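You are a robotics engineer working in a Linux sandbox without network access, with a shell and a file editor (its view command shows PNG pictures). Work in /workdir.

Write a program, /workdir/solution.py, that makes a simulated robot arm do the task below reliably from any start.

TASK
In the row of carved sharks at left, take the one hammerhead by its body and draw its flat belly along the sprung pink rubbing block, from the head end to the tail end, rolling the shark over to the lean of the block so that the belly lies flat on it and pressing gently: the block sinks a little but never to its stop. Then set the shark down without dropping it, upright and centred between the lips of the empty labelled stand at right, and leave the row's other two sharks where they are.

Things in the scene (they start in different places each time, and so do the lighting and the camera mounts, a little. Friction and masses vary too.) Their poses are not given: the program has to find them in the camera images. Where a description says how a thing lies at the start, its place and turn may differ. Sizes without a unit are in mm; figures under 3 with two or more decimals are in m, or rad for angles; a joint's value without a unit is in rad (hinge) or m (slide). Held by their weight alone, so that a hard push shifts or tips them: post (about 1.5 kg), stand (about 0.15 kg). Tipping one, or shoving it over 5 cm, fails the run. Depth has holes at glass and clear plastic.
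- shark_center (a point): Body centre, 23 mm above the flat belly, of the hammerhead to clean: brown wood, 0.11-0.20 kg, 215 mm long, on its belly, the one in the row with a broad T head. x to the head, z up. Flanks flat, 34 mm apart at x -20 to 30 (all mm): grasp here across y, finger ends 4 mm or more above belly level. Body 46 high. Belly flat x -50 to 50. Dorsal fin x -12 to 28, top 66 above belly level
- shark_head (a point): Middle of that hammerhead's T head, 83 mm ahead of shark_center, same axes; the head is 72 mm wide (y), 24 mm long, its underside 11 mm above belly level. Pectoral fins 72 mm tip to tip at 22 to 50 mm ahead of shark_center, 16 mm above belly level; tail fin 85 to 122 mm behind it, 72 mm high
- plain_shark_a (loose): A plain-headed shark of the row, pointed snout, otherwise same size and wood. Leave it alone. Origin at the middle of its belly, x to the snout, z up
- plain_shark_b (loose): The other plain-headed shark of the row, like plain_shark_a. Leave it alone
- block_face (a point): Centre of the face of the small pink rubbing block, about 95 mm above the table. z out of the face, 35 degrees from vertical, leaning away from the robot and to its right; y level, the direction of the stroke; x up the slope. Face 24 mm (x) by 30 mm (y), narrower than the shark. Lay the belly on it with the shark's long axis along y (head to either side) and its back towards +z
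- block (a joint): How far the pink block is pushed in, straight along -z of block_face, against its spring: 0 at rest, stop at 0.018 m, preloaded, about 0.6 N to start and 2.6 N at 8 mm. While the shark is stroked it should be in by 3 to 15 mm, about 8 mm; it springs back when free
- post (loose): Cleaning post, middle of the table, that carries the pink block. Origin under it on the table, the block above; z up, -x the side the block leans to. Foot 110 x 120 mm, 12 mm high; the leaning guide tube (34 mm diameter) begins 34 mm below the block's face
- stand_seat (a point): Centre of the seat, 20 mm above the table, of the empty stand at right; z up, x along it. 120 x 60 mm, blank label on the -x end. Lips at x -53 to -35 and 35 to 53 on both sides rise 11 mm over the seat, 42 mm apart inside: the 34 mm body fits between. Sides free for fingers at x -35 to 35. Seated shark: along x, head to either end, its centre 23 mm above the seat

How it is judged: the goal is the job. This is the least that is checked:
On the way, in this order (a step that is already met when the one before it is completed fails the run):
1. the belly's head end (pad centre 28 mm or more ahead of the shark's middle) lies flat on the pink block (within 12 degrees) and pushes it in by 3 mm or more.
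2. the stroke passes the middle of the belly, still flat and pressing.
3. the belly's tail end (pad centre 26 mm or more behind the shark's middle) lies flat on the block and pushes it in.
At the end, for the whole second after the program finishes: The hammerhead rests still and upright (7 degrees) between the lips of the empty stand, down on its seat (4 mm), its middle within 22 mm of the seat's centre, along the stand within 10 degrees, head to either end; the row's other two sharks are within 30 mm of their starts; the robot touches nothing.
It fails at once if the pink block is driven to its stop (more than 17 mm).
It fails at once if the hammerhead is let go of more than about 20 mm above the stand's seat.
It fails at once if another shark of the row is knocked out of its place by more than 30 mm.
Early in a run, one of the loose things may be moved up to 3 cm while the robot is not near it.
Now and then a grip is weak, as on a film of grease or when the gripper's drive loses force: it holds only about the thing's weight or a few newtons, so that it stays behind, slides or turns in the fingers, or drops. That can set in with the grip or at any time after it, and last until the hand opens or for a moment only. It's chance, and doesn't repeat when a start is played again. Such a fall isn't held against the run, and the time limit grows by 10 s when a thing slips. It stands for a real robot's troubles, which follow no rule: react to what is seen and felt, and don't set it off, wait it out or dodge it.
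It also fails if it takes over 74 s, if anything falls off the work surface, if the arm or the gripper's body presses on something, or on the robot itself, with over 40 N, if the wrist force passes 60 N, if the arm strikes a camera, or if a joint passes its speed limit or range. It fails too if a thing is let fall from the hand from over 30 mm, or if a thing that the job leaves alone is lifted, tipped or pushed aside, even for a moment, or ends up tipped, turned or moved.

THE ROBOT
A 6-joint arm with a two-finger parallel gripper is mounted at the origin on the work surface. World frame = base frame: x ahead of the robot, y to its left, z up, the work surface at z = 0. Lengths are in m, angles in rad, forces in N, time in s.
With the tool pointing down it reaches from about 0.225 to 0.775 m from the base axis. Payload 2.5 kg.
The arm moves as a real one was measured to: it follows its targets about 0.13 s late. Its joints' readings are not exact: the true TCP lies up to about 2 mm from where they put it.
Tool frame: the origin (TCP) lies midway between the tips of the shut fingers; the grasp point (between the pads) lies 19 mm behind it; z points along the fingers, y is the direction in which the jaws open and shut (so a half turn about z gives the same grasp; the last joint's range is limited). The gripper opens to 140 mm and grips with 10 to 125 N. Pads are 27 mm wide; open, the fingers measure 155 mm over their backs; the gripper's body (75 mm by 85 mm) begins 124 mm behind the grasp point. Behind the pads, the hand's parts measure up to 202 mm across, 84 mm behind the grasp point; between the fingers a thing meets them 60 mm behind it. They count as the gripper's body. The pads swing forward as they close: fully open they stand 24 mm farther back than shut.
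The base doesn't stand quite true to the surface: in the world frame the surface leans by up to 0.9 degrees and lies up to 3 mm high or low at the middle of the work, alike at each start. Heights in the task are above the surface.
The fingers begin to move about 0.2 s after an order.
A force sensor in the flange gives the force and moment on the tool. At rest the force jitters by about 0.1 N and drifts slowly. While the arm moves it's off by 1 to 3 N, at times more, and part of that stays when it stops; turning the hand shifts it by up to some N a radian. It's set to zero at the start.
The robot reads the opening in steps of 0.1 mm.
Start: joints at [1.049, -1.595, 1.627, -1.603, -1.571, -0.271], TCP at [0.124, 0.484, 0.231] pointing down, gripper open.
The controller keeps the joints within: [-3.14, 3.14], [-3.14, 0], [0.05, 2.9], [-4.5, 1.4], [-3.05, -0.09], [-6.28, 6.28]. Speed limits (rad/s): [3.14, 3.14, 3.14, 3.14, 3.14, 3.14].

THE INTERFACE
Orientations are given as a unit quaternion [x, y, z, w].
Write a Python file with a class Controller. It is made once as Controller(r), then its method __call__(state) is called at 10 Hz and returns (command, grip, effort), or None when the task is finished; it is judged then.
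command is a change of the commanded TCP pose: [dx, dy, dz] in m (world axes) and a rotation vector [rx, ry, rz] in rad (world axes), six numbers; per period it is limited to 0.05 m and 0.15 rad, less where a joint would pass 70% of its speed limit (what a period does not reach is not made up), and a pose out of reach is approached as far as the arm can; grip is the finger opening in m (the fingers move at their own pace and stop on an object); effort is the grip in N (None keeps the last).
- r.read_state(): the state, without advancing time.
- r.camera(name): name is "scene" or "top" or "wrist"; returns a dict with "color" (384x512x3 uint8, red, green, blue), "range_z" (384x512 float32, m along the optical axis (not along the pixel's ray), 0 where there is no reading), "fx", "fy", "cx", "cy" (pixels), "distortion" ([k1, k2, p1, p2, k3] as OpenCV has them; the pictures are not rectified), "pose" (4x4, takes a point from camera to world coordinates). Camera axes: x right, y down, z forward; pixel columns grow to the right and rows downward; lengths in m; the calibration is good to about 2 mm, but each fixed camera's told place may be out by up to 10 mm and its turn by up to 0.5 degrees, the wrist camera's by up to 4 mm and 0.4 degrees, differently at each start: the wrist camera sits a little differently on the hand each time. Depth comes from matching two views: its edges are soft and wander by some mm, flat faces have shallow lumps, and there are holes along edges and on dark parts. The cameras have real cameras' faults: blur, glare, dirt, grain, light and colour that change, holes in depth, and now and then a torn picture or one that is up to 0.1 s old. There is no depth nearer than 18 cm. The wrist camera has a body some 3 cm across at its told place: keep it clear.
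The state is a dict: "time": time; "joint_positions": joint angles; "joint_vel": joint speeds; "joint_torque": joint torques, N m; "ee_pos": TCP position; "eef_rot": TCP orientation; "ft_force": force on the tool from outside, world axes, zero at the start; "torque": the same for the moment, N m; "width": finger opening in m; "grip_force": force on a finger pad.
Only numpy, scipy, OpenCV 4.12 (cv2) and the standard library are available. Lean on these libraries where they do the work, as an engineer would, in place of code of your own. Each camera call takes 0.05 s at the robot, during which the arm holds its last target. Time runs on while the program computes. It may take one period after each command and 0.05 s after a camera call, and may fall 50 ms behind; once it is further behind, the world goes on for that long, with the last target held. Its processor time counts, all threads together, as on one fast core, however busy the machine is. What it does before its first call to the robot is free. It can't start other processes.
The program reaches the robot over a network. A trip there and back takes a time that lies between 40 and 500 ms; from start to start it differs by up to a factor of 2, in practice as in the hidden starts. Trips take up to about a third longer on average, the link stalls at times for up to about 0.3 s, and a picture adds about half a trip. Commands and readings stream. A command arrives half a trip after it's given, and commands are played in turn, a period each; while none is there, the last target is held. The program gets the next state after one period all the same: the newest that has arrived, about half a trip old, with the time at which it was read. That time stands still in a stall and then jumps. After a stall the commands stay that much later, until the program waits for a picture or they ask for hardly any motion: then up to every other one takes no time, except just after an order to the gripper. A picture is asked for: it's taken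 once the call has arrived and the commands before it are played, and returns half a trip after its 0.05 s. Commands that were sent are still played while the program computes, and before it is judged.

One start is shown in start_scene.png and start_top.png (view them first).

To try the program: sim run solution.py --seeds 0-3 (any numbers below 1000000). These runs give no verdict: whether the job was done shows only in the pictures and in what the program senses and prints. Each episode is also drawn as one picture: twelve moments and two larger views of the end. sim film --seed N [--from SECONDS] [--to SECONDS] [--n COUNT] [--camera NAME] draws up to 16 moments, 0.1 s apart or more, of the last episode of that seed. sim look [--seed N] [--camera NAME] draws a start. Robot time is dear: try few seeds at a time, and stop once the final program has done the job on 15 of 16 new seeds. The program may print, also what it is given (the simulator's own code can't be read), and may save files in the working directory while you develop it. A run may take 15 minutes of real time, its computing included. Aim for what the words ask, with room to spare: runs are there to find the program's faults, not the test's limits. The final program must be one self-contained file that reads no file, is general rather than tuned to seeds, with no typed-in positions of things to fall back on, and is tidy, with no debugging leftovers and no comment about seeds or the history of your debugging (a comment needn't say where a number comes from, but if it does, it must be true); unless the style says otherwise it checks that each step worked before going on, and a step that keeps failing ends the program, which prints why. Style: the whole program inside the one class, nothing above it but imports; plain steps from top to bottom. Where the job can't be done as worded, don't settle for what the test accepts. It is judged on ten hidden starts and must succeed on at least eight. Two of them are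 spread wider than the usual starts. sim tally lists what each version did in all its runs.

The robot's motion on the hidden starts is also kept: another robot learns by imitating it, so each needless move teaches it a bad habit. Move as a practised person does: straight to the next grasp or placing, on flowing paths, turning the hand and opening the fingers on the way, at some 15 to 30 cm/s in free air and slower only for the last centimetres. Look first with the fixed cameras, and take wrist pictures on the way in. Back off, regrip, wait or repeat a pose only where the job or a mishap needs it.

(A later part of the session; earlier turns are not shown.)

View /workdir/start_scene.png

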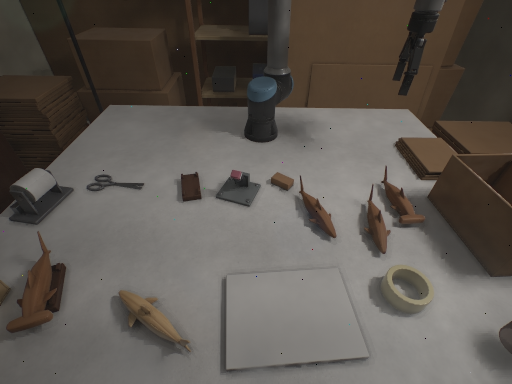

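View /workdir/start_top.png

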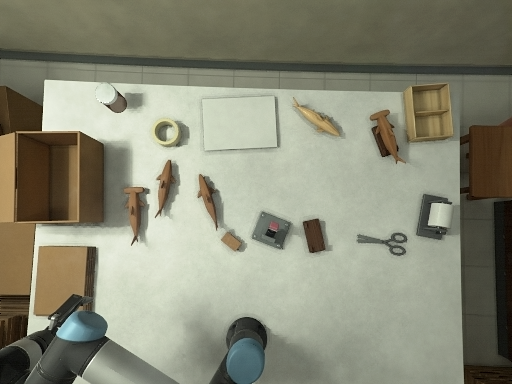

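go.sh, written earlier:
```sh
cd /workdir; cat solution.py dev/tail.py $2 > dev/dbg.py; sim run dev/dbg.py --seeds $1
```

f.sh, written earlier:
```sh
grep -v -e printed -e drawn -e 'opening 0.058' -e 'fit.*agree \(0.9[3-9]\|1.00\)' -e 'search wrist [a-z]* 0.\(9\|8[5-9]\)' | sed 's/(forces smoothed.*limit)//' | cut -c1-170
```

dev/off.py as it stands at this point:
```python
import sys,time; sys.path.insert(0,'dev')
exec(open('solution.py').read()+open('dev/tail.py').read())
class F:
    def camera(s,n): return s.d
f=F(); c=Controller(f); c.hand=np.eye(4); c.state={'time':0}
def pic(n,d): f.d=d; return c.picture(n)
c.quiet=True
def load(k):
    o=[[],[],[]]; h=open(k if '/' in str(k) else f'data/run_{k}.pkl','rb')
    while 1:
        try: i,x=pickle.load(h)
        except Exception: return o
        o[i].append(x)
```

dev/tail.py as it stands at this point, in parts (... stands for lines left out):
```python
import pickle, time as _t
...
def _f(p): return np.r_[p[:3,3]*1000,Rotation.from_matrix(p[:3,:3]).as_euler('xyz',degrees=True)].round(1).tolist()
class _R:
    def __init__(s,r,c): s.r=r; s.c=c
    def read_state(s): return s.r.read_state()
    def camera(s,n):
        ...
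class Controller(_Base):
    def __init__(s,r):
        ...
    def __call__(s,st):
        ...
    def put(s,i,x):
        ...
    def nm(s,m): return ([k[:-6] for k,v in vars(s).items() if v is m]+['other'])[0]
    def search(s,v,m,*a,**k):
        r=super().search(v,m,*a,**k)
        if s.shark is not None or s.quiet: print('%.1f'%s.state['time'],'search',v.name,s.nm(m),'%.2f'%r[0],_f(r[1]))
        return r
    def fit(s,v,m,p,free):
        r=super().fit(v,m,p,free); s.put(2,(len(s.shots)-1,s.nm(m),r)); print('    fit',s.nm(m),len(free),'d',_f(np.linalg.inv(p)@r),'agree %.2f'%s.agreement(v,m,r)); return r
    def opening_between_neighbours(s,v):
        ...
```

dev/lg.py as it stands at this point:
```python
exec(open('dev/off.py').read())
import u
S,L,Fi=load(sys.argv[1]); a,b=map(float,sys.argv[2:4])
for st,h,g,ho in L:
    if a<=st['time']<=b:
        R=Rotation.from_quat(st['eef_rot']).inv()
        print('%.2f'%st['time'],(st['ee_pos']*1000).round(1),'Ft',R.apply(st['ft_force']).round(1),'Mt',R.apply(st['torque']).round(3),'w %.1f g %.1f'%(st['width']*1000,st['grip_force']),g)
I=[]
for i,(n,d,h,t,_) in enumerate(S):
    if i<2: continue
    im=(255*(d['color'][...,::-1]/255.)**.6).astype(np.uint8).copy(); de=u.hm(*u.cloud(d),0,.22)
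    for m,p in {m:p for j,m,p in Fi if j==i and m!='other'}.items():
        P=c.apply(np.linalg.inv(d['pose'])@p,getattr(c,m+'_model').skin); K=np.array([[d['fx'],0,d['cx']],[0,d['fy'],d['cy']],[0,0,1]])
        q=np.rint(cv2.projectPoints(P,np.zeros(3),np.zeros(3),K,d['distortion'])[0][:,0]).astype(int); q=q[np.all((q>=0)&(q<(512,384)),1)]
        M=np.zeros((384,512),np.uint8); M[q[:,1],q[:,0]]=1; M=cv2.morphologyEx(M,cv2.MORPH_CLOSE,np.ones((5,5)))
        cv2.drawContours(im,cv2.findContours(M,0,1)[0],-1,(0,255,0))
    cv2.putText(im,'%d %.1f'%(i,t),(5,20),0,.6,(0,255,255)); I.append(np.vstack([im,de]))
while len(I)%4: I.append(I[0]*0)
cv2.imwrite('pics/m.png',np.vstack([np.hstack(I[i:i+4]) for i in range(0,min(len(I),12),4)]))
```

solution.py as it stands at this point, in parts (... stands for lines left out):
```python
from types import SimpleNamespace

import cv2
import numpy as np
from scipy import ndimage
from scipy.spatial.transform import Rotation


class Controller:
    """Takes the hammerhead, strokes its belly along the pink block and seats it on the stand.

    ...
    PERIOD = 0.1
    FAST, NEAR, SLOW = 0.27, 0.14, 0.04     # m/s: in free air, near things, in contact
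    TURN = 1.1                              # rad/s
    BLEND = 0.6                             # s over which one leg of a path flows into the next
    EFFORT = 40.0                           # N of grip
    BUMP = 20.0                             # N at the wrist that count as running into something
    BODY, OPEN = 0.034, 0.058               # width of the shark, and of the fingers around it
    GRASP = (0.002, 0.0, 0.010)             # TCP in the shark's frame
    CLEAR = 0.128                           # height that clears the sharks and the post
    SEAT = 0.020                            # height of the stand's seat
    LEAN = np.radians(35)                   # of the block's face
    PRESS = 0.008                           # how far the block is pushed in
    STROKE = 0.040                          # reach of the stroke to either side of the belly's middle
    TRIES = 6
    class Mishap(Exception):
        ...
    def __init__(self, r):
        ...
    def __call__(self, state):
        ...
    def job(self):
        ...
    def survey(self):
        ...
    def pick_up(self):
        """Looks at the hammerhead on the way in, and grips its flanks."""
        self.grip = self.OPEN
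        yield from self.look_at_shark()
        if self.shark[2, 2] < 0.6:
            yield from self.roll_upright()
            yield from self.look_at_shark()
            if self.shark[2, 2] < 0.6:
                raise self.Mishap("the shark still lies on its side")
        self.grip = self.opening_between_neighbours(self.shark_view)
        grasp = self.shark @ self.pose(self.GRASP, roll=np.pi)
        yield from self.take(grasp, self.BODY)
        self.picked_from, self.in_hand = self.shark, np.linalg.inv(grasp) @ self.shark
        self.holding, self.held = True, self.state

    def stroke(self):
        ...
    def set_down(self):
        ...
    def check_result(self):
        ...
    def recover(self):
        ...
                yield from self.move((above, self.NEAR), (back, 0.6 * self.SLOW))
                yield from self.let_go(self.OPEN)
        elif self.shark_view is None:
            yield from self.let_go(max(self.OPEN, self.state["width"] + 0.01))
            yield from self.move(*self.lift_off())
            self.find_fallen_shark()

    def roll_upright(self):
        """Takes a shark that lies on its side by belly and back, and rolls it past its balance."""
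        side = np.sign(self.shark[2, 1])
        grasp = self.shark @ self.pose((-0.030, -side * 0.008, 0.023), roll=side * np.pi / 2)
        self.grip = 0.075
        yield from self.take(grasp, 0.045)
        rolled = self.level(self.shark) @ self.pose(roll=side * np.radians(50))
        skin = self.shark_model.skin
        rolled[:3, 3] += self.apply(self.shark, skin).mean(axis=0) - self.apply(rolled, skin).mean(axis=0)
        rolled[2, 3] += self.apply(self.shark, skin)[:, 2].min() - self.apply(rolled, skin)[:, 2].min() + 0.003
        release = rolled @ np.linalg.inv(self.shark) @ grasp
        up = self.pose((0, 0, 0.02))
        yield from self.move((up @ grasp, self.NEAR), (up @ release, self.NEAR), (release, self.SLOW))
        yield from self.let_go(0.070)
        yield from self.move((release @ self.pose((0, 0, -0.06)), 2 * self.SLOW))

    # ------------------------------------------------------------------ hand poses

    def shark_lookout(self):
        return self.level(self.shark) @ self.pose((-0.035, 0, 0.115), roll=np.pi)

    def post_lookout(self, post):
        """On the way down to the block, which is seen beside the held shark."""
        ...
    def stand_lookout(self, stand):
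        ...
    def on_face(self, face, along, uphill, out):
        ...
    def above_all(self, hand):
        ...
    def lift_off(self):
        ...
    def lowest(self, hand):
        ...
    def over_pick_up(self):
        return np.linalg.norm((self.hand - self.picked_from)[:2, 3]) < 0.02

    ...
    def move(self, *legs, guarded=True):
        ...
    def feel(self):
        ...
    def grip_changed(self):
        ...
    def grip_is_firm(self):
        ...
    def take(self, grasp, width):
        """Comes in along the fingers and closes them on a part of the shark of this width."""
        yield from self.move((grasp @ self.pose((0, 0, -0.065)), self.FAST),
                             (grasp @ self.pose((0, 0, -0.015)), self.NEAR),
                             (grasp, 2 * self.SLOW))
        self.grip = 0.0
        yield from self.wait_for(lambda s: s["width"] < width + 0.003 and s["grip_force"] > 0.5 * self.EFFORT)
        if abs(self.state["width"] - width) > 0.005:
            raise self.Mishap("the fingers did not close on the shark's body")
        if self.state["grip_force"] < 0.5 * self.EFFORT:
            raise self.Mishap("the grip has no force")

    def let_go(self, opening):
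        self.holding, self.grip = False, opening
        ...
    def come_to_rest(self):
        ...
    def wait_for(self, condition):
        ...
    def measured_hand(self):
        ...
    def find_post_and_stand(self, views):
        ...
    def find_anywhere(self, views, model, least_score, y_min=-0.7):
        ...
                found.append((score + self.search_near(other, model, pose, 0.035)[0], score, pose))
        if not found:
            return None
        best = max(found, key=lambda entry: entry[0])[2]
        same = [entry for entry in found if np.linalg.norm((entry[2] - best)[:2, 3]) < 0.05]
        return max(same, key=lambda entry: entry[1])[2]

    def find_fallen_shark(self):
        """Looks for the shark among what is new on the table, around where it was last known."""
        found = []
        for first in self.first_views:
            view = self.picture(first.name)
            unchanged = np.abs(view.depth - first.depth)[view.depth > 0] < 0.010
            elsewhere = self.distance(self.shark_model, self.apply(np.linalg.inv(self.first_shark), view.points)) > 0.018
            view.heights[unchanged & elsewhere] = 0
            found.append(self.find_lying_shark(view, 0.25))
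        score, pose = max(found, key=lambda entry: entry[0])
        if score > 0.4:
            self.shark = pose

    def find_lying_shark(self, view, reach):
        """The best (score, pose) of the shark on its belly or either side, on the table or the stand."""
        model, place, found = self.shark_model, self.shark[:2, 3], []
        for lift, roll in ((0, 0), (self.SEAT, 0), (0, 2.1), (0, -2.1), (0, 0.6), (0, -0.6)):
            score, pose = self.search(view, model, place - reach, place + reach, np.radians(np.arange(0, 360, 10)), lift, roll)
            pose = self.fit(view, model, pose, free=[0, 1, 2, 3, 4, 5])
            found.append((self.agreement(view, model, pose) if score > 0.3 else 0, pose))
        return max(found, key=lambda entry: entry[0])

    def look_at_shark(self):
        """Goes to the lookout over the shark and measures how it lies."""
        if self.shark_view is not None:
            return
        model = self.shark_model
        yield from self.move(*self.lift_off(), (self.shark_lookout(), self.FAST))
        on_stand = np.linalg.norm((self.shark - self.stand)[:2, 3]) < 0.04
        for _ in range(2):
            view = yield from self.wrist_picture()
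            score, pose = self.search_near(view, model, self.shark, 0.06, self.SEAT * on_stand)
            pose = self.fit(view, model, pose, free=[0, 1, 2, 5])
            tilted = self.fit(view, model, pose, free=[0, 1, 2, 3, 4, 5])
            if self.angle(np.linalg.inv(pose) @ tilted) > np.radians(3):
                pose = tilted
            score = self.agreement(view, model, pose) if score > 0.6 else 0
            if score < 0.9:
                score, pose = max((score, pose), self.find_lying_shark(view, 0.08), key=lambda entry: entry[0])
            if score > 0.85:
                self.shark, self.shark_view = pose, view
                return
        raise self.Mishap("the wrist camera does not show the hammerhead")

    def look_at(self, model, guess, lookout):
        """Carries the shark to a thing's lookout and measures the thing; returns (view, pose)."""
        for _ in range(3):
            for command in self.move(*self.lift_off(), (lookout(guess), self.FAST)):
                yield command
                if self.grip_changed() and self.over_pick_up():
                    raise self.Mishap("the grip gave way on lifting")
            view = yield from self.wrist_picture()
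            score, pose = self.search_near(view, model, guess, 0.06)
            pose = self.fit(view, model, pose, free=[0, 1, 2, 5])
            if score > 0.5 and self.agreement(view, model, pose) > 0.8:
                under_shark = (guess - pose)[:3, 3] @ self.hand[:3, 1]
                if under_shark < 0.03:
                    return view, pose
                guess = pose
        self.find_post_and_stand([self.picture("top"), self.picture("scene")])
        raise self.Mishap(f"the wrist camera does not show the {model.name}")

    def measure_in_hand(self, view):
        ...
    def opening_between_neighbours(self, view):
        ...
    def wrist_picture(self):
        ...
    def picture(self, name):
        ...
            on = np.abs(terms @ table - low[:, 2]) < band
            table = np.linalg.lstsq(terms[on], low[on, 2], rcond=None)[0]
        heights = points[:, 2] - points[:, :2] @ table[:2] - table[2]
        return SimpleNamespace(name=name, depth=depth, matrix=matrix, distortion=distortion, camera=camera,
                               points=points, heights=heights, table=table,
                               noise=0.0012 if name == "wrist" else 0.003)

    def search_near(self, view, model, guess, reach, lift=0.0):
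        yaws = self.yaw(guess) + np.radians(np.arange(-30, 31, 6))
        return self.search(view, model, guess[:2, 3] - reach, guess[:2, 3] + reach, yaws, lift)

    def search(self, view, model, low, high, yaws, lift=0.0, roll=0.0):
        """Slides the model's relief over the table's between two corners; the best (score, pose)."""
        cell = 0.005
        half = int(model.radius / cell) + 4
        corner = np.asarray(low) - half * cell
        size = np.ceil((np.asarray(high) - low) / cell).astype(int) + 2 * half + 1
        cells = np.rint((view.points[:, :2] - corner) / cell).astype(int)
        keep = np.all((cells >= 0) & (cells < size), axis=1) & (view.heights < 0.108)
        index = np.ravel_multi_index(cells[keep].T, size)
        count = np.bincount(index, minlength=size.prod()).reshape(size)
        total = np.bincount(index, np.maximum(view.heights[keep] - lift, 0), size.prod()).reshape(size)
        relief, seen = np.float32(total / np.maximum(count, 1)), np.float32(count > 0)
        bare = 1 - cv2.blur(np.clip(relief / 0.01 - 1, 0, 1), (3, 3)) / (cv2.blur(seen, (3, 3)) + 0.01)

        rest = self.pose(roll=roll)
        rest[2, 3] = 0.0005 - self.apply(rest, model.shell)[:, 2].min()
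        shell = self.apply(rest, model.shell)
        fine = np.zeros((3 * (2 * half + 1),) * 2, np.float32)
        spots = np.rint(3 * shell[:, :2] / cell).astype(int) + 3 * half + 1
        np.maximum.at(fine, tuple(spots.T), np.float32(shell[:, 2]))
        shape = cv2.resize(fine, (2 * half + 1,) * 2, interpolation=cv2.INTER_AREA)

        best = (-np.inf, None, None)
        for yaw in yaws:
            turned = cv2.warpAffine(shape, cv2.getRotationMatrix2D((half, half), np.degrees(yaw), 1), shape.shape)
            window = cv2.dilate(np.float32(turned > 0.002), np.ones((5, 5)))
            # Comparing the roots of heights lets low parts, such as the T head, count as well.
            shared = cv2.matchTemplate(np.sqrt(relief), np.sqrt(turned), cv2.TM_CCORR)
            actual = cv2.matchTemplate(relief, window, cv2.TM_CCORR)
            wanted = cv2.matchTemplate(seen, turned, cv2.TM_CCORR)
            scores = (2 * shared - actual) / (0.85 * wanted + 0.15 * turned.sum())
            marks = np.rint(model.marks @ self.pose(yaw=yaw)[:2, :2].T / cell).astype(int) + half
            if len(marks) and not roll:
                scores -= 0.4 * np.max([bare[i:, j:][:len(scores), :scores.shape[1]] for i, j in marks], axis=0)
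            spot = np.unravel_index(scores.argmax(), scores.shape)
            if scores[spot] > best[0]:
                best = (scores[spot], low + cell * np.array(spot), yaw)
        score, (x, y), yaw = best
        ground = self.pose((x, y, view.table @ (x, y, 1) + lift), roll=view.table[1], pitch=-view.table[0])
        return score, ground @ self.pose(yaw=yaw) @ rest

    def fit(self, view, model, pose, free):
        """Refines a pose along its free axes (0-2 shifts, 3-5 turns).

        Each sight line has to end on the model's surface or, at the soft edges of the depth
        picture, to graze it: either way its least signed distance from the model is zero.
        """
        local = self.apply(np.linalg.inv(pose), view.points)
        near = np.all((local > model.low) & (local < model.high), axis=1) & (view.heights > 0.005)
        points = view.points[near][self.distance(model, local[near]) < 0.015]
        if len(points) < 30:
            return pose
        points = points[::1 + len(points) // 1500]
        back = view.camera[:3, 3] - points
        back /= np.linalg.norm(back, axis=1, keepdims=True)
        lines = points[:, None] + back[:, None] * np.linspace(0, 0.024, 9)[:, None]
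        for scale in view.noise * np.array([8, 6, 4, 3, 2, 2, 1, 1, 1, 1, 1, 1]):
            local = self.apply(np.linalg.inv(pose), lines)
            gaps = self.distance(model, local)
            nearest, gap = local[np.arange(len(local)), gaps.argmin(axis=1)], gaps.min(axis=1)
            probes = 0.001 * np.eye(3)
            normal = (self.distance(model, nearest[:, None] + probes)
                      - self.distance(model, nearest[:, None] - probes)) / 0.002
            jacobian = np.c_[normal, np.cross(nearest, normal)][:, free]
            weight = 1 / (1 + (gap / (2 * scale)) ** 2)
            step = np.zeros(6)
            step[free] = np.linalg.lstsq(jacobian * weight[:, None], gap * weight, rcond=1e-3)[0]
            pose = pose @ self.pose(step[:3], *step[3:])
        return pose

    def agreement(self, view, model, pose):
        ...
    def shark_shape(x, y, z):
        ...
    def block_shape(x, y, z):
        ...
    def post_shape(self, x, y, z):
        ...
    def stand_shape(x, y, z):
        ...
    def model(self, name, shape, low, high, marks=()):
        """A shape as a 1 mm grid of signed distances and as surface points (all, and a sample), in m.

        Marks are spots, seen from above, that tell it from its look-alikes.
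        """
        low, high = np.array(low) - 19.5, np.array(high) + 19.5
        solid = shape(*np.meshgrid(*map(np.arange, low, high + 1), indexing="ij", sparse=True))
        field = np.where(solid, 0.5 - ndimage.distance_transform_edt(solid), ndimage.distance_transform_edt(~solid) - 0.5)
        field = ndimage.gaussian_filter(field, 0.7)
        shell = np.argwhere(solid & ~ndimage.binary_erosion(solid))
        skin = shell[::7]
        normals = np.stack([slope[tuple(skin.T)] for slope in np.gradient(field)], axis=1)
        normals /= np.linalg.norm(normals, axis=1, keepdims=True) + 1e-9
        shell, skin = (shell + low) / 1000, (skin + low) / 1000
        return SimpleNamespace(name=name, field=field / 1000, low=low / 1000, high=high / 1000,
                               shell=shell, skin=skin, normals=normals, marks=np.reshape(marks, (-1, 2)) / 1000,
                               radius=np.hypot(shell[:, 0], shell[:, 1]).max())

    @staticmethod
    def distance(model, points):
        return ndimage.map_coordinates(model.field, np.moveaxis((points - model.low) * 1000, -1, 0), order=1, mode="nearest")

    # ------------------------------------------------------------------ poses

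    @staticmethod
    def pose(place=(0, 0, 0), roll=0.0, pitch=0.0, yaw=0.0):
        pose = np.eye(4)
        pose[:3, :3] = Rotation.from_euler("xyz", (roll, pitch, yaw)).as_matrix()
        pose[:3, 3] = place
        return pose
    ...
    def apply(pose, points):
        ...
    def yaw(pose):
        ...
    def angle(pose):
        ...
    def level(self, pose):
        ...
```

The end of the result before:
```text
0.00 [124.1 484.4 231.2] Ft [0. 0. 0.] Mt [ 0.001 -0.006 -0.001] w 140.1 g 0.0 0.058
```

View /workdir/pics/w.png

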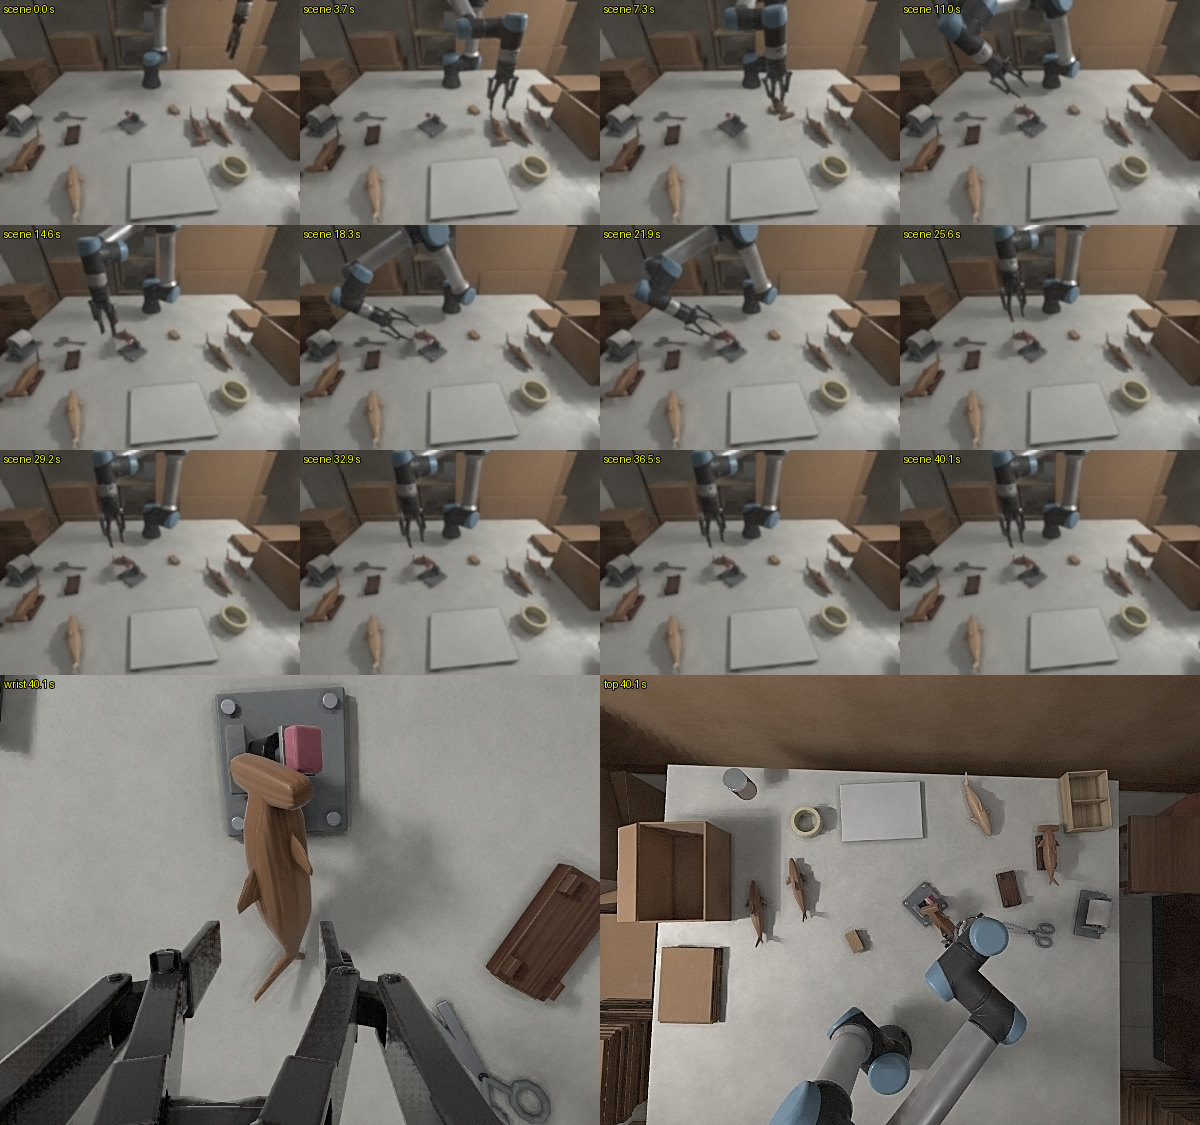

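```bash
cd /workdir; python3 dev/lg.py data/drop1.pkl 18.6 21 | cut -c1-120; python3 - <<'E'
s=open('solution.py').read()
def rep(a,b):
    global s
    assert a in s,a
    s=s.replace(a,b)
def between(a,b,new):
    global s
    i=s.index(a); j=s.index(b,i); s=s[:i]+new+s[j:]
between("    def find_fallen_shark","    def look_at_shark",'''    def find_fallen_shark(self):
        """Looks for the shark among what is new on the table, around where it was last known."""
        found = []
        for first in self.first_views:
            view = self.picture(first.name)
            new = ((first.depth - view.depth > 0.010) | (first.depth == 0))[view.depth > 0]
            new |= self.distance_from(self.shark_model, self.first_shark, view.points) < 0.018
            near = np.linalg.norm(view.points[:, :2] - self.shark[:2, 3], axis=1) < 0.3
            found.append(self.find_tumbled_shark(view, new & near))
        score, pose = max(found, key=lambda entry: entry[0])
        if score > 0.4:
            self.shark = pose

    def find_tumbled_shark(self, view, chosen):
        """The best (score, pose) of the shark, at any attitude, in the largest lump of the chosen points."""
        x, y, z = self.apply(np.linalg.inv(self.hand), view.points).T
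        on_hand = (z < 0.02) & (np.abs(x) < 0.03 - 0.2 * z) & (np.abs(y) < 0.06 - 0.4 * z)
        mask = np.zeros(view.depth.shape, bool)
        mask[view.depth > 0] = chosen & ~on_hand & (view.heights > 0.012) & (view.heights < 0.15)
        lumps = ndimage.label(ndimage.binary_closing(ndimage.binary_opening(mask), iterations=2))[0] * mask
        if not lumps.any():
            return 0.0, None
        chosen = lumps[view.depth > 0] == np.bincount(lumps[lumps > 0]).argmax()
        lump = SimpleNamespace(**{**vars(view), "points": view.points[chosen], "heights": view.heights[chosen]})
        middle, axis = lump.points.mean(axis=0), np.linalg.eigh(np.cov(lump.points.T))[1][:, -1]

        def rated(pose):
            explained = np.abs(self.distance_from(self.shark_model, pose, lump.points)) < 0.004 + view.noise
            return self.agreement(view, self.shark_model, pose) * np.sqrt(explained.mean()), pose

        starts = [self.pose(middle - (0, 0, 0.010), roll, -np.arcsin(ahead[2]), np.arctan2(ahead[1], ahead[0]))
                  @ self.pose((-0.015, 0, -0.023))
                  for ahead in (axis, -axis) for roll in np.radians(np.arange(0, 360, 45))]
        fits = [rated(self.fit(lump, self.shark_model, start, count=300)) for start in starts]
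        fits = sorted(fits, key=lambda entry: entry[0])[-3:]
        return max((rated(self.fit(lump, self.shark_model, pose)) for _, pose in fits), key=lambda entry: entry[0])

''')
between("            score = self.agreement(view, model, pose) if score > 0.6","                self.shark, self.shark_view",'''            if score < 0.6 or self.agreement(view, model, pose) < 0.88:
                around = np.abs(self.apply(np.linalg.inv(self.shark), view.points) - (0, 0, 0.023)) < (0.14, 0.06, 0.06)
                score, pose = self.find_tumbled_shark(view, around.all(axis=1)
                                                      & (self.distance_from(self.post_model, self.post, view.points) > 0.008)
                                                      & (self.distance_from(self.stand_model, self.stand, view.points) > 0.006))
            if score >= 0.6 and self.agreement(view, model, pose) >= 0.88:
''')
rep("tilted = self.fit(view, model, pose, free=[0, 1, 2, 3, 4, 5])","tilted = self.fit(view, model, pose)")
rep("def fit(self, view, model, pose, free):","def fit(self, view, model, pose, free=slice(6), count=1500):")
rep("len(points) // 1500","len(points) // count")
rep('''        local = self.apply(np.linalg.inv(pose), view.points)
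        near = np.all((local > model.low) & (local < model.high), axis=1) & (view.heights > 0.005)
        points = view.points[near][self.distance(model, local[near]) < 0.015]
''','''        points = view.points[view.heights > 0.005]
        points = points[self.distance_from(model, pose, points) < 0.015]
''')
rep('''    # ------------------------------------------------------------------ poses
''','''    def distance_from(self, model, pose, points):
        """Signed distances of world points from a posed model; they level off beyond 19 mm."""
        return self.distance(model, self.apply(np.linalg.inv(pose), points))

    # ------------------------------------------------------------------ poses
''')
rep(" high=high / 1000,","")
rep("lift=0.0, roll=0.0):","lift=0.0):")
rep('''        rest = self.pose(roll=roll)
        rest[2, 3] = 0.0005 - self.apply(rest, model.shell)[:, 2].min()
        shell = self.apply(rest, model.shell)
''','')
rep("3 * shell[:, :2]","3 * model.shell[:, :2]");rep("np.float32(shell[:, 2])","np.float32(model.shell[:, 2])")
rep(" and not roll:",":");rep(" @ rest\n","\n")
open('solution.py','w').write(s)
t=open('dev/tail.py').read()
t=t.replace("def fit(s,v,m,p,free):\n        r=super().fit(v,m,p,free);","def fit(s,v,m,p,free=[0,1,2,3,4,5],count=1500):\n        r=super().fit(v,m,p,free,count)\n        if count<1500: return r\n       ")
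t+='''    def find_tumbled_shark(s,v,ch):
        r=super().find_tumbled_shark(v,ch); print('  TUMBLED',v.name,'%.2f'%r[0],r[1] is not None and _f(r[1])); return r
'''
open('dev/tail.py','w').write(t)
E
cat > dev/t4.py <<'E'
exec(open('dev/off.py').read())
S,L,Fi=load(sys.argv[1])
c.first_views=[pic(s[0],s[1]) for s in S[:2]]; c.first_shark=S[2][4]['shark']
for i,s in enumerate(S[:14]):
    if i<3: continue
    c.hand=s[2]; last=c.shark; vars(c).update(s[4]); t=time.time(); print('--',i,s[0],s[3])
    if s[0]=='top':
        f.camera=lambda n:S[i+(n=='scene')][1]; c.find_fallen_shark(); est=c.shark
    elif s[0]=='wrist' and not s[4]['holding']:
        f.camera=lambda n:s[1]; c.shark=est; c.shark_view=None; c.move=lambda *a:iter(())
        def wp():
            return c.picture('wrist'); yield
        c.wrist_picture=wp
        try: list(c.look_at_shark()); print('OK',_f(c.shark))
        except c.Mishap as e: print(e)
    print('   t %.2f'%(time.time()-t))
E
OMP_NUM_THREADS=1 python3 dev/t4.py data/drop1.pkl | grep -v fit
```

```text
18.62 [ 400.6 -184.    45.6] Ft [-0.4  0.6  1.5] Mt [-1.167e+00 -8.320e-01  1.000e-03] w 74.9 g 0.0 0.0
18.73 [ 399.8 -181.7   43.4] Ft [-0.7  0.1  1.4] Mt [-1.164 -0.83   0.005] w 74.9 g 0.0 0.0
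18.82 [ 399.5 -180.7   42.4] Ft [-0.4 -0.1  1.8] Mt [-1.171 -0.824  0.002] w 74.9 g 0.0 0.0
18.93 [ 399.4 -180.4   42.1] Ft [-0.5 -0.2  1.9] Mt [-1.173 -0.828  0.008] w 74.9 g 0.0 0.0
19.03 [ 399.4 -180.4   42. ] Ft [-0.7 -0.2  1.6] Mt [-1.176 -0.822 -0.003] w 70.9 g 0.0 0.0
19.13 [ 399.4 -180.4   42. ] Ft [-0.8 -9.2 -6.9] Mt [ 2.024 -0.766 -0.093] w 46.5 g 4.8 0.0
19.23 [ 399.1 -180.2   42.3] Ft [-0.1 -5.3 -0.7] Mt [ 0.625 -0.61  -0.351] w 44.1 g 41.1 0.0
19.32 [ 399.1 -180.2   42.3] Ft [-0.5 -5.2 -1.1] Mt [ 0.616 -0.614 -0.348] w 44.1 g 41.1 0.0
19.43 [ 399.  -180.2   42.3] Ft [-0.6 -5.5 -1. ] Mt [ 0.618 -0.612 -0.346] w 44.1 g 41.1 0.0
19.53 [ 399.  -180.2   42.4] Ft [-0.9 -4.5 -0.3] Mt [ 0.443 -0.711 -0.337] w 44.1 g 41.0 0.0
19.62 [ 399.1 -180.2   42.9] Ft [-1.3 -2.2  2.4] Mt [-0.654 -1.122 -0.22 ] w 44.1 g 40.6 0.0
19.73 [ 399.2 -180.4   44.9] Ft [-1.2  0.6  3. ] Mt [-1.517 -1.112  0.039] w 44.1 g 40.1 0.0
19.82 [ 399.1 -180.6   48.7] Ft [-2.1  0.7  3. ] Mt [-1.512 -1.103  0.029] w 44.1 g 40.1 0.0
19.93 [ 398.6 -181.1   53.7] Ft [-1.2  1.1  3.4] Mt [-1.509 -1.014  0.033] w 44.1 g 40.1 0.0
20.02 [ 398.  -181.7   57.7] Ft [-0.8  0.8  2. ] Mt [-1.519 -0.895  0.04 ] w 44.1 g 40.1 0.0
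20.13 [ 396.5 -182.    61.1] Ft [  1.  -13.6  -2.6] Mt [ 3.412  0.403 -1.583] w 44.1 g 44.5 0.0
20.23 [ 394.9 -182.    62.7] Ft [ -4.6 -25.2  -5.1] Mt [ 6.911 -0.9   -2.506] w 44.1 g 56.1 0.0
20.32 [ 393.6 -182.6   62.7] Ft [ -4.1 -34.  -13.5] Mt [ 1.0258e+01 -4.0000e-03 -3.8940e+00] w 44.3 g 75.8 0.0
20.43 [ 392.8 -182.5   61.5] Ft [ -3.7 -46.  -16.7] Mt [13.967  0.329 -5.234] w 44.3 g 93.0 0.0
20.52 [ 393.  -182.8   59.5] Ft [ -2.6 -37.9 -13.6] Mt [11.246  0.635 -4.386] w 44.4 g 105.5 0.0
20.62 [ 393.  -182.9   59.8] Ft [ -0.8 -37.5 -12.3] Mt [11.1    1.036 -4.334] w 44.4 g 105.2 0.0
20.73 [ 394.5 -184.1   61.5] Ft [  2.6 -25.9  -7.3] Mt [ 7.193  1.661 -2.957] w 44.3 g 96.5 0.0
20.82 [ 396.6 -186.3   64.3] Ft [ 2.9 -9.2 -1.6] Mt [ 1.737  0.985 -1.061] w 44.3 g 84.9 0.0
20.93 [ 398.7 -189.5   68.1] Ft [0.4 0.4 2.1] Mt [-1.63  -0.308  0.072] w 44.3 g 77.4 0.0
-- 3 wrist 8.675
   t 0.00
-- 4 top 9.625
  TUMBLED top 0.47 [471.1, -134.5, 62.1, -10.9, 52.4, 6.4]
  TUMBLED scene 0.40 [468.1, -113.8, 49.5, -34.3, 7.4, -142.4]
   t 0.48
-- 5 scene 9.625
   t 0.00
-- 6 wrist 13.5083
0.0 search wrist shark -0.01 [436.1, -84.5, 2.7, -0.0, -0.8, -23.6]
  TUMBLED wrist 0.52 [439.9, -125.1, 90.1, 115.2, -16.9, 37.3]
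0.0 search wrist shark -0.01 [436.1, -84.5, 2.7, -0.0, -0.8, -23.6]
  TUMBLED wrist 0.52 [439.9, -125.1, 90.1, 115.2, -16.9, 37.3]
the wrist camera does not show the hammerhead
   t 0.98
-- 7 wrist 14.725
0.0 search wrist shark -0.03 [441.1, -79.5, 2.8, 0.0, -0.8, -23.6]
  TUMBLED wrist 0.53 [442.2, -125.2, 92.7, 122.7, -16.6, 36.6]
0.0 search wrist shark -0.03 [441.1, -79.5, 2.8, 0.0, -0.8, -23.6]
  TUMBLED wrist 0.53 [442.2, -125.2, 92.7, 122.7, -16.6, 36.6]
the wrist camera does not show the hammerhead
   t 0.96
-- 8 top 22.4333
  TUMBLED top 0.71 [412.1, -160.6, 76.9, 130.4, -23.4, 44.1]
  TUMBLED scene 0.42 [484.5, -137.1, 87.0, 146.0, 8.5, -139.6]
   t 0.48
-- 9 scene 22.4333
   t 0.00
-- 10 wrist 25.125
0.0 search wrist shark -0.00 [387.1, -205.6, 3.6, -0.9, 0.2, 50.1]
  TUMBLED wrist 0.87 [439.7, -180.4, 48.3, -53.1, -26.2, 48.0]
OK [439.7, -180.4, 48.3, -53.1, -26.2, 48.0]
   t 0.61
-- 11 wrist 26.0583
0.0 search wrist shark -0.03 [387.1, -205.6, 3.6, -0.9, 0.2, 50.1]
  TUMBLED wrist 0.98 [437.0, -182.6, 46.1, -52.0, -27.0, 48.2]
OK [437.0, -182.6, 46.1, -52.0, -27.0, 48.2]
   t 0.48
-- 12 top 27.3833
  TUMBLED top 0.53 [427.6, -146.5, 86.2, 130.9, -21.6, 46.4]
  TUMBLED scene 0.44 [482.0, -137.3, 87.0, 151.9, 8.3, -140.5]
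   t 0.51
-- 13 scene 27.3833
   t 0.00
```

```bash
cd /workdir; python3 - <<'E'
s=open('solution.py').read()
def rep(a,b):
    global s
    assert a in s,a
    s=s.replace(a,b)
def between(a,b,new):
    global s
    i=s.index(a); j=s.index(b,i); s=s[:i]+new+s[j:]
rep('''            near = np.linalg.norm(view.points[:, :2] - self.shark[:2, 3], axis=1) < 0.3
            found.append(self.find_tumbled_shark(view, new & near))''','''            found.append(self.find_tumbled_shark(view, 0.3, new))''')
between("    def find_tumbled_shark","        lump = Simple",'''    def find_tumbled_shark(self, view, reach, among=True):
        """The best (score, pose) of the shark, at any attitude, in the lump that is largest near its last place."""
        x, y, z = self.apply(np.linalg.inv(self.hand), view.points).T
        known = (z < 0.02) & (np.abs(x) < 0.03 - 0.2 * z) & (np.abs(y) < 0.06 - 0.4 * z)
        known |= self.distance_from(self.post_model, self.post, view.points) < 6 * view.noise
        known |= self.distance_from(self.stand_model, self.stand, view.points) < 5 * view.noise
        away = np.linalg.norm(view.points[:, :2] - self.shark[:2, 3], axis=1)
        mask = np.zeros(view.depth.shape, bool)
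        mask[view.depth > 0] = among & ~known & (view.heights > 0.012) & (view.heights < 0.15) & (away < reach + 0.1)
        lumps = ndimage.label(ndimage.binary_closing(ndimage.binary_opening(mask), iterations=2))[0] * mask
        lumps = lumps[view.depth > 0]
        sizes = np.bincount(lumps[(lumps > 0) & (away < reach)], minlength=1)
        if sizes.max() < 30:
            return 0.0, self.shark
        chosen = lumps == sizes.argmax()
''')
between("        fits = [rated(","    def look_at_shark",'''        for keep, count in ((6, 250), (3, 400), (1, 1000)):
            fits = [rated(self.fit(lump, self.shark_model, start, count=count)) for start in starts]
            scores, starts = zip(*sorted(fits, key=lambda entry: entry[0])[-keep:])
        return scores[0], starts[0]

''')
between("                around = np.abs","    def look_at(self",'''                score, pose = self.find_tumbled_shark(view, 0.07)
            if score > 0.4:
                self.shark = pose
            if score >= 0.6 and self.agreement(view, model, pose) >= 0.88:
                self.shark_view = view
                return
        raise self.Mishap("the wrist camera does not show the hammerhead")

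''')
rep('''        yield from self.move(*self.lift_off(), (self.shark_lookout(), self.FAST))
        on_stand = np.linalg.norm((self.shark - self.stand)[:2, 3]) < 0.04
        for _ in range(2):
            view = yield from self.wrist_picture()
''','''        for _ in range(2):
            yield from self.move(*self.lift_off(), (self.shark_lookout(), self.FAST))
            view = yield from self.wrist_picture()
            on_stand = np.linalg.norm((self.shark - self.stand)[:2, 3]) < 0.04
''')
rep("if score > 0.4:\n            self.shark = pose\n\n    def find_t","if score > 0.3:\n            self.shark = pose\n\n    def find_t")
s=s.replace("if self.shark[2, 2] < 0.6:","if self.lies_on_side():")
between("    def roll_upright","    # ------------------------------------------------------------------ hand poses",'''    def lies_on_side(self):
        return abs(np.arctan2(self.shark[2, 1], self.shark[2, 2])) > np.radians(60)

    def roll_upright(self):
        """Takes a shark that lies on its side by belly and back, and lays it down rolled past its balance."""
        side = np.sign(self.shark[2, 1])
        grasp = self.shark @ self.pose((-0.030, -side * 0.008, 0.023), roll=side * np.pi / 2)
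        if grasp[2, 2] > -0.5:
            raise self.Mishap("the shark lies on its back, where the hand cannot take it")
        rolled = self.pose((*self.free_spot(), 0), roll=side * np.radians(50), yaw=self.yaw(self.shark))
        table = self.shark_view.table @ (*rolled[:2, 3], 1)
        rolled[2, 3] = table + 0.004 - self.apply(rolled, self.shark_model.skin)[:, 2].min()
        self.grip = 0.072
        yield from self.take(grasp, 0.045)
        release = rolled @ np.linalg.inv(self.in_hand)
        yield from self.move(*self.lift_off(), (self.above_all(release), self.FAST),
                             (self.pose((0, 0, 0.015)) @ release, self.NEAR), (release, self.SLOW))
        yield from self.let_go(0.072)
        yield from self.move((release @ self.pose((0, 0, -0.06)), 2 * self.SLOW))

    def free_spot(self):
        """A place on the table near the shark, in easy reach, with room to lay it down."""
        view = self.first_views[0]
        things = view.points[(view.heights > 0.012) & (view.heights < 0.25)]
        things = things[self.distance_from(self.shark_model, self.first_shark, things) > 0.018]
        spots = np.mgrid[0.25:0.65:0.02, -0.5:0.5:0.02].reshape(2, -1).T
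        spots = spots[np.abs(np.linalg.norm(spots, axis=1) - 0.51) < 0.1]
        room = spatial.cKDTree(things[:, :2]).query(spots, k=[10])[0][:, 0]
        return spots[np.argmax(np.minimum(room, 0.16) - 0.05 * np.linalg.norm(spots - self.shark[:2, 3], axis=1))]

''')
rep("import ndimage","import ndimage, spatial")
rep('''        self.picked_from, self.in_hand = self.shark, np.linalg.inv(grasp) @ self.shark
        self.holding, self.held = True, self.state
''','')
rep('''        grasp = self.shark @ self.pose(self.GRASP, roll=np.pi)
        yield from self.take(grasp, self.BODY)
''','''        yield from self.take(self.shark @ self.pose(self.GRASP, roll=np.pi), self.BODY)
''')
rep('''"the grip has no force")
''','''"the grip has no force")
        self.picked_from, self.in_hand = self.shark, np.linalg.inv(grasp) @ self.shark
        self.holding, self.held = True, self.state
''')
rep("(self.hand - self.picked_from)","(self.hand @ self.in_hand - self.picked_from)")
rep("(0, 0, -0.065)","(0, 0, -0.070)")
open('solution.py','w').write(s)
E
OMP_NUM_THREADS=1 python3 dev/t4.py data/drop1.pkl | grep -v -e fit -e search; sed -i "s/-e printed/-e printed -e 'fit shark 6'/" dev/f.sh; sh dev/go.sh 8 dev/drop.py | sh dev/f.sh; sed 's/-0.87/-0.955/' dev/drop.py > dev/drop2.py;  sh dev/go.sh 6 dev/drop2.py | sh dev/f.sh
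```

```text
-- 3 wrist 8.675
   t 0.00
-- 4 top 9.625
seed 8: ran (11.25 s, 0.55 s of it while the program computed)
  peaks : {'wrist_N': 4.51, 'joint_speed': 0.39}
    file 989464
    At 8.9 s: the shark slipped out of the fingers.
    Traceback (most recent call last):
      File "/workdir/dev/dbg.py", line 674, in __call__
        try: c=super().__call__(st)
               ~~~~~~~~~~~~~~~~^^^^
      File "/workdir/dev/dbg.py", line 54, in __call__
        command = next(self.steps, None)
      File "/workdir/dev/dbg.py", line 68, in job
        yield from self.recover()
      File "/workdir/dev/dbg.py", line 177, in recover
        self.find_fallen_shark()
        ~~~~~~~~~~~~~~~~~~~~~~^^
      File "/workdir/dev/dbg.py", line 357, in find_fallen_shark
        found.append(self.find_tumbled_shark(view, 0.3, new))
                     ~~~~~~~~~~~~~~~~~~~~~~~^^^^^^^^^^^^^^^^
    TypeError: Controller.find_tumbled_shark() takes 3 positional arguments but 4 were given
1 run
seed 6: ran (10.82 s, 0.62 s of it while the program computed)
  peaks : {'wrist_N': 3.86, 'joint_speed': 0.35}
    file 495106
    At 8.3 s: the shark slipped out of the fingers.
    Traceback (most recent call last):
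      File "/workdir/dev/dbg.py", line 674, in __call__
        try: c=super().__call__(st)
               ~~~~~~~~~~~~~~~~^^^^
      File "/workdir/dev/dbg.py", line 54, in __call__
        command = next(self.steps, None)
      File "/workdir/dev/dbg.py", line 68, in job
        yield from self.recover()
      File "/workdir/dev/dbg.py", line 177, in recover
        self.find_fallen_shark()
        ~~~~~~~~~~~~~~~~~~~~~~^^
      File "/workdir/dev/dbg.py", line 357, in find_fallen_shark
        found.append(self.find_tumbled_shark(view, 0.3, new))
                     ~~~~~~~~~~~~~~~~~~~~~~~^^^^^^^^^^^^^^^^
    TypeError: Controller.find_tumbled_shark() takes 3 positional arguments but 4 were given
1 run
Traceback (most recent call last):
  File "/workdir/dev/t4.py", line 8, in <module>
    f.camera=lambda n:S[i+(n=='scene')][1]; c.find_fallen_shark(); est=c.shark
                                            ~~~~~~~~~~~~~~~~~~~^^
  File "<string>", line 356, in find_fallen_shark
TypeError: Controller.find_tumbled_shark() takes 3 positional arguments but 4 were given
```

```bash
cd /workdir; sed -i 's/find_tumbled_shark(s,v,ch)/find_tumbled_shark(s,v,*ch)/; s/find_tumbled_shark(v,ch)/find_tumbled_shark(v,*ch)/' dev/tail.py; OMP_NUM_THREADS=1 python3 dev/t4.py data/drop1.pkl | grep -v -e fit -e search;  OMP_NUM_THREADS=1 python3 dev/t4.py 495106 | grep -v -e fit -e search
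```

```text
-- 3 wrist 8.675
   t 0.00
-- 4 top 9.625
  TUMBLED top 0.70 [364.8, -208.1, 36.5, 142.5, -44.1, 54.1]
  TUMBLED scene 0.91 [432.6, -181.4, 35.8, -50.2, -27.2, 43.8]
   t 0.50
-- 5 scene 9.625
   t 0.00
-- 6 wrist 13.5083
  TUMBLED wrist 0.92 [435.2, -177.8, 45.8, -50.3, -27.3, 44.0]
OK [435.2, -177.8, 45.8, -50.3, -27.3, 44.0]
   t 0.58
-- 7 wrist 14.725
  TUMBLED wrist 0.93 [435.3, -177.6, 45.8, -50.2, -27.4, 44.1]
OK [435.3, -177.6, 45.8, -50.2, -27.4, 44.1]
   t 0.49
-- 8 top 22.4333
  TUMBLED top 0.79 [439.5, -180.9, 43.2, 43.5, 31.5, -132.9]
  TUMBLED scene 0.91 [443.4, -182.3, 37.9, -50.8, -27.6, 48.2]
   t 0.54
-- 9 scene 22.4333
   t 0.00
-- 10 wrist 25.125
  TUMBLED wrist 0.91 [437.2, -182.6, 46.2, -52.3, -27.2, 48.1]
OK [437.2, -182.6, 46.2, -52.3, -27.2, 48.1]
   t 0.52
-- 11 wrist 26.0583
  TUMBLED wrist 0.91 [437.7, -182.1, 46.5, -52.1, -26.7, 48.1]
OK [437.7, -182.1, 46.5, -52.1, -26.7, 48.1]
   t 0.55
-- 12 top 27.3833
  TUMBLED top 0.91 [441.8, -177.6, 43.6, 41.5, 34.7, -133.8]
  TUMBLED scene 0.78 [405.1, -175.5, 62.2, 137.6, -27.7, 47.2]
   t 0.56
-- 13 scene 27.3833
   t 0.00
-- 3 top 9.175
  TUMBLED top 0.91 [546.7, 24.5, -1.1, -4.9, 1.6, 72.4]
Traceback (most recent call last):
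  File "/workdir/dev/t4.py", line 8, in <module>
    f.camera=lambda n:S[i+(n=='scene')][1]; c.find_fallen_shark(); est=c.shark
                                            ~~~~~~~~~~~~~~~~~~~^^
  File "<string>", line 353, in find_fallen_shark
  File "<string>", line 473, in picture
  File "<string>", line 668, in camera
  File "/workdir/dev/t4.py", line 8, in <lambda>
    f.camera=lambda n:S[i+(n=='scene')][1]; c.find_fallen_shark(); est=c.shark
                      ~^^^^^^^^^^^^^^^^
IndexError: list index out of range
```

```bash
cd /workdir; python3 - <<'E'
s=open('solution.py').read()
s=s.replace('''            found.append(self.find_tumbled_shark(view, 0.3, new))''','''            score, pose = self.find_tumbled_shark(view, 0.3, new)
            found.append((trust * score, pose))''').replace('''        for first in self.first_views:''','''        for first, trust in zip(self.first_views, (0.8, 1.0)):      # the top camera's depth is the noisier''')
open('solution.py','w').write(s)
E
sh dev/go.sh 8 dev/drop.py | sh dev/f.sh; sh dev/go.sh 6 dev/drop2.py | sh dev/f.sh;  sh dev/go.sh 11-12 dev/drop.py | sh dev/f.sh
```

```text
seed 8: stopped at 14.02 s: the arm or the gripper's body pressed on something with over 40 N (14.02 s, 1.52 s of it while the program computed)
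  peaks : {'wrist_N': 20.46, 'joint_speed': 0.67}
    file 989464
    At 8.9 s: the shark slipped out of the fingers.
      TUMBLED top 0.76 [366.5, -205.8, 38.7, 136.1, -43.0, 55.3]
      TUMBLED scene 0.86 [430.1, -185.7, 34.7, -52.4, -27.8, 42.6]
    12.2 search wrist shark 0.17 [385.1, -205.7, 3.4, -0.9, 0.2, 48.6]
        fit shark 4 d [12.9, 0.9, 10.8, 0.0, 0.0, -9.4] agree 0.19
      TUMBLED wrist 0.93 [430.8, -180.2, 45.8, -50.6, -26.8, 44.3]
1 run
seed 6: ran (28.05 s, 1.65 s of it while the program computed)
  peaks : {'wrist_N': 4.5, 'joint_speed': 0.43}
    file 495106
    At 8.2 s: the shark slipped out of the fingers.
      TUMBLED top 0.88 [530.5, 59.7, -0.3, 4.4, 0.9, 33.6]
      TUMBLED scene 0.91 [535.4, 60.2, 3.1, 1.1, -0.4, 34.7]
        fit block 3 d [-1.0, -0.3, 0.4, 0.0, 0.0, 0.0] agree 0.90
        PRESS [2.86 3.02 2.68 2.84]
    Done: the hammerhead is stroked and on its stand.
1 run
seed 11: ran (39.18 s, 2.19 s of it while the program computed)
  peaks : {'wrist_N': 5.82, 'joint_speed': 0.54}
    file 833338
    At 8.9 s: the shark slipped out of the fingers.
      TUMBLED top 0.88 [280.9, -125.6, 38.5, -106.7, -4.9, 70.6]
      TUMBLED scene 0.91 [288.6, -129.4, 37.6, -110.4, -5.9, 70.3]
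    12.4 search wrist shark 0.52 [253.6, -189.4, -2.4, -0.9, 0.6, 76.3]
        fit shark 4 d [5.6, -7.3, 9.6, 0.0, 0.0, 3.5] agree 0.23
      TUMBLED wrist 0.86 [295.0, -127.0, 34.0, -108.9, -5.2, 70.4]
        PRESS [2.7  2.67 2.67 2.76]
    Done: the hammerhead is stroked and on its stand.
seed 12: stopped at 24.88 s: the force at the wrist passed 60 N (24.88 s, 1.45 s of it while the program computed)
  peaks : {'wrist_N': 61.04, 'joint_speed': 0.39}
    file 637365
    At 9.0 s: the shark slipped out of the fingers.
      TUMBLED top 0.84 [314.6, 130.7, 60.3, 161.5, 15.1, 47.6]
      TUMBLED scene 0.82 [315.4, 123.9, 51.2, 163.4, 13.7, 47.2]
    12.4 search wrist shark 0.76 [315.4, 113.9, 3.4, -0.5, -0.1, 47.2]
        fit shark 4 d [-7.6, -2.3, 12.2, 0.0, 0.0, 3.8] agree 0.60
        fit shark 4 d [4.7, 0.4, -1.7, -0.0, -0.8, 0.0] agree 0.91
        PRESS [2.96 2.85 3.12 2.93]
        fit shark 4 d [-0.6, 0.6, -0.2, 0.0, -0.1, -0.0] agree 0.91
2 run
```

```bash
cd /workdir; cp data/run_637365.pkl data/drop12.pkl; python3 dev/lg.py 989464 13.3 15 | cut -c1-110; python3 -c "
import cv2,glob,os,numpy as np
I=[cv2.imread(max(glob.glob(f'pics/film_*_{s}.png'),key=os.path.getmtime)) for s in (8,12)]
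cv2.imwrite('pics/w.png',np.vstack([I[0][450:],I[1][225:]]))"; grep -A14 'TUMBLED top 0.84' dev/all.log | grep -e 'fit shark'
```

View /workdir/pics/w.png

```text
13.39 [ 399.  -199.4  139.7] Ft [-0.4 -3.2  0. ] Mt [ 0.171 -0.126  0.04 ] w 58.0 g 0.0 0.058
13.49 [ 395.7 -193.6  134. ] Ft [-0.6 -1.6  0.5] Mt [ 0.378 -0.237  0.029] w 58.0 g 0.0 0.058
13.59 [ 392.  -187.1  127.9] Ft [ 1.1 -2.4 -0.5] Mt [ 0.568 -0.347  0.049] w 58.0 g 0.0 0.058
13.69 [ 388.2 -180.4  121.6] Ft [ 0.4 -3.8  0.8] Mt [ 0.73  -0.449  0.047] w 58.0 g 0.0 0.058
13.80 [ 383.8 -172.6  115. ] Ft [ 1.4 -3.6  0.5] Mt [ 0.891 -0.58   0.054] w 58.0 g 0.0 0.058
13.90 [ 379.7 -164.8  108.9] Ft [ 0.3 -5.2  0.1] Mt [ 1.175 -0.74   0.057] w 58.0 g 0.0 0.058
        fit shark 4 d [-7.6, -2.3, 12.2, 0.0, 0.0, 3.8] agree 0.60
        fit shark 6 d [3.3, -6.1, 8.8, -17.9, 13.5, -3.0] agree 0.94
        fit shark 4 d [4.7, 0.4, -1.7, -0.0, -0.8, 0.0] agree 0.91
        fit shark 4 d [-0.6, 0.6, -0.2, 0.0, -0.1, -0.0] agree 0.91
```

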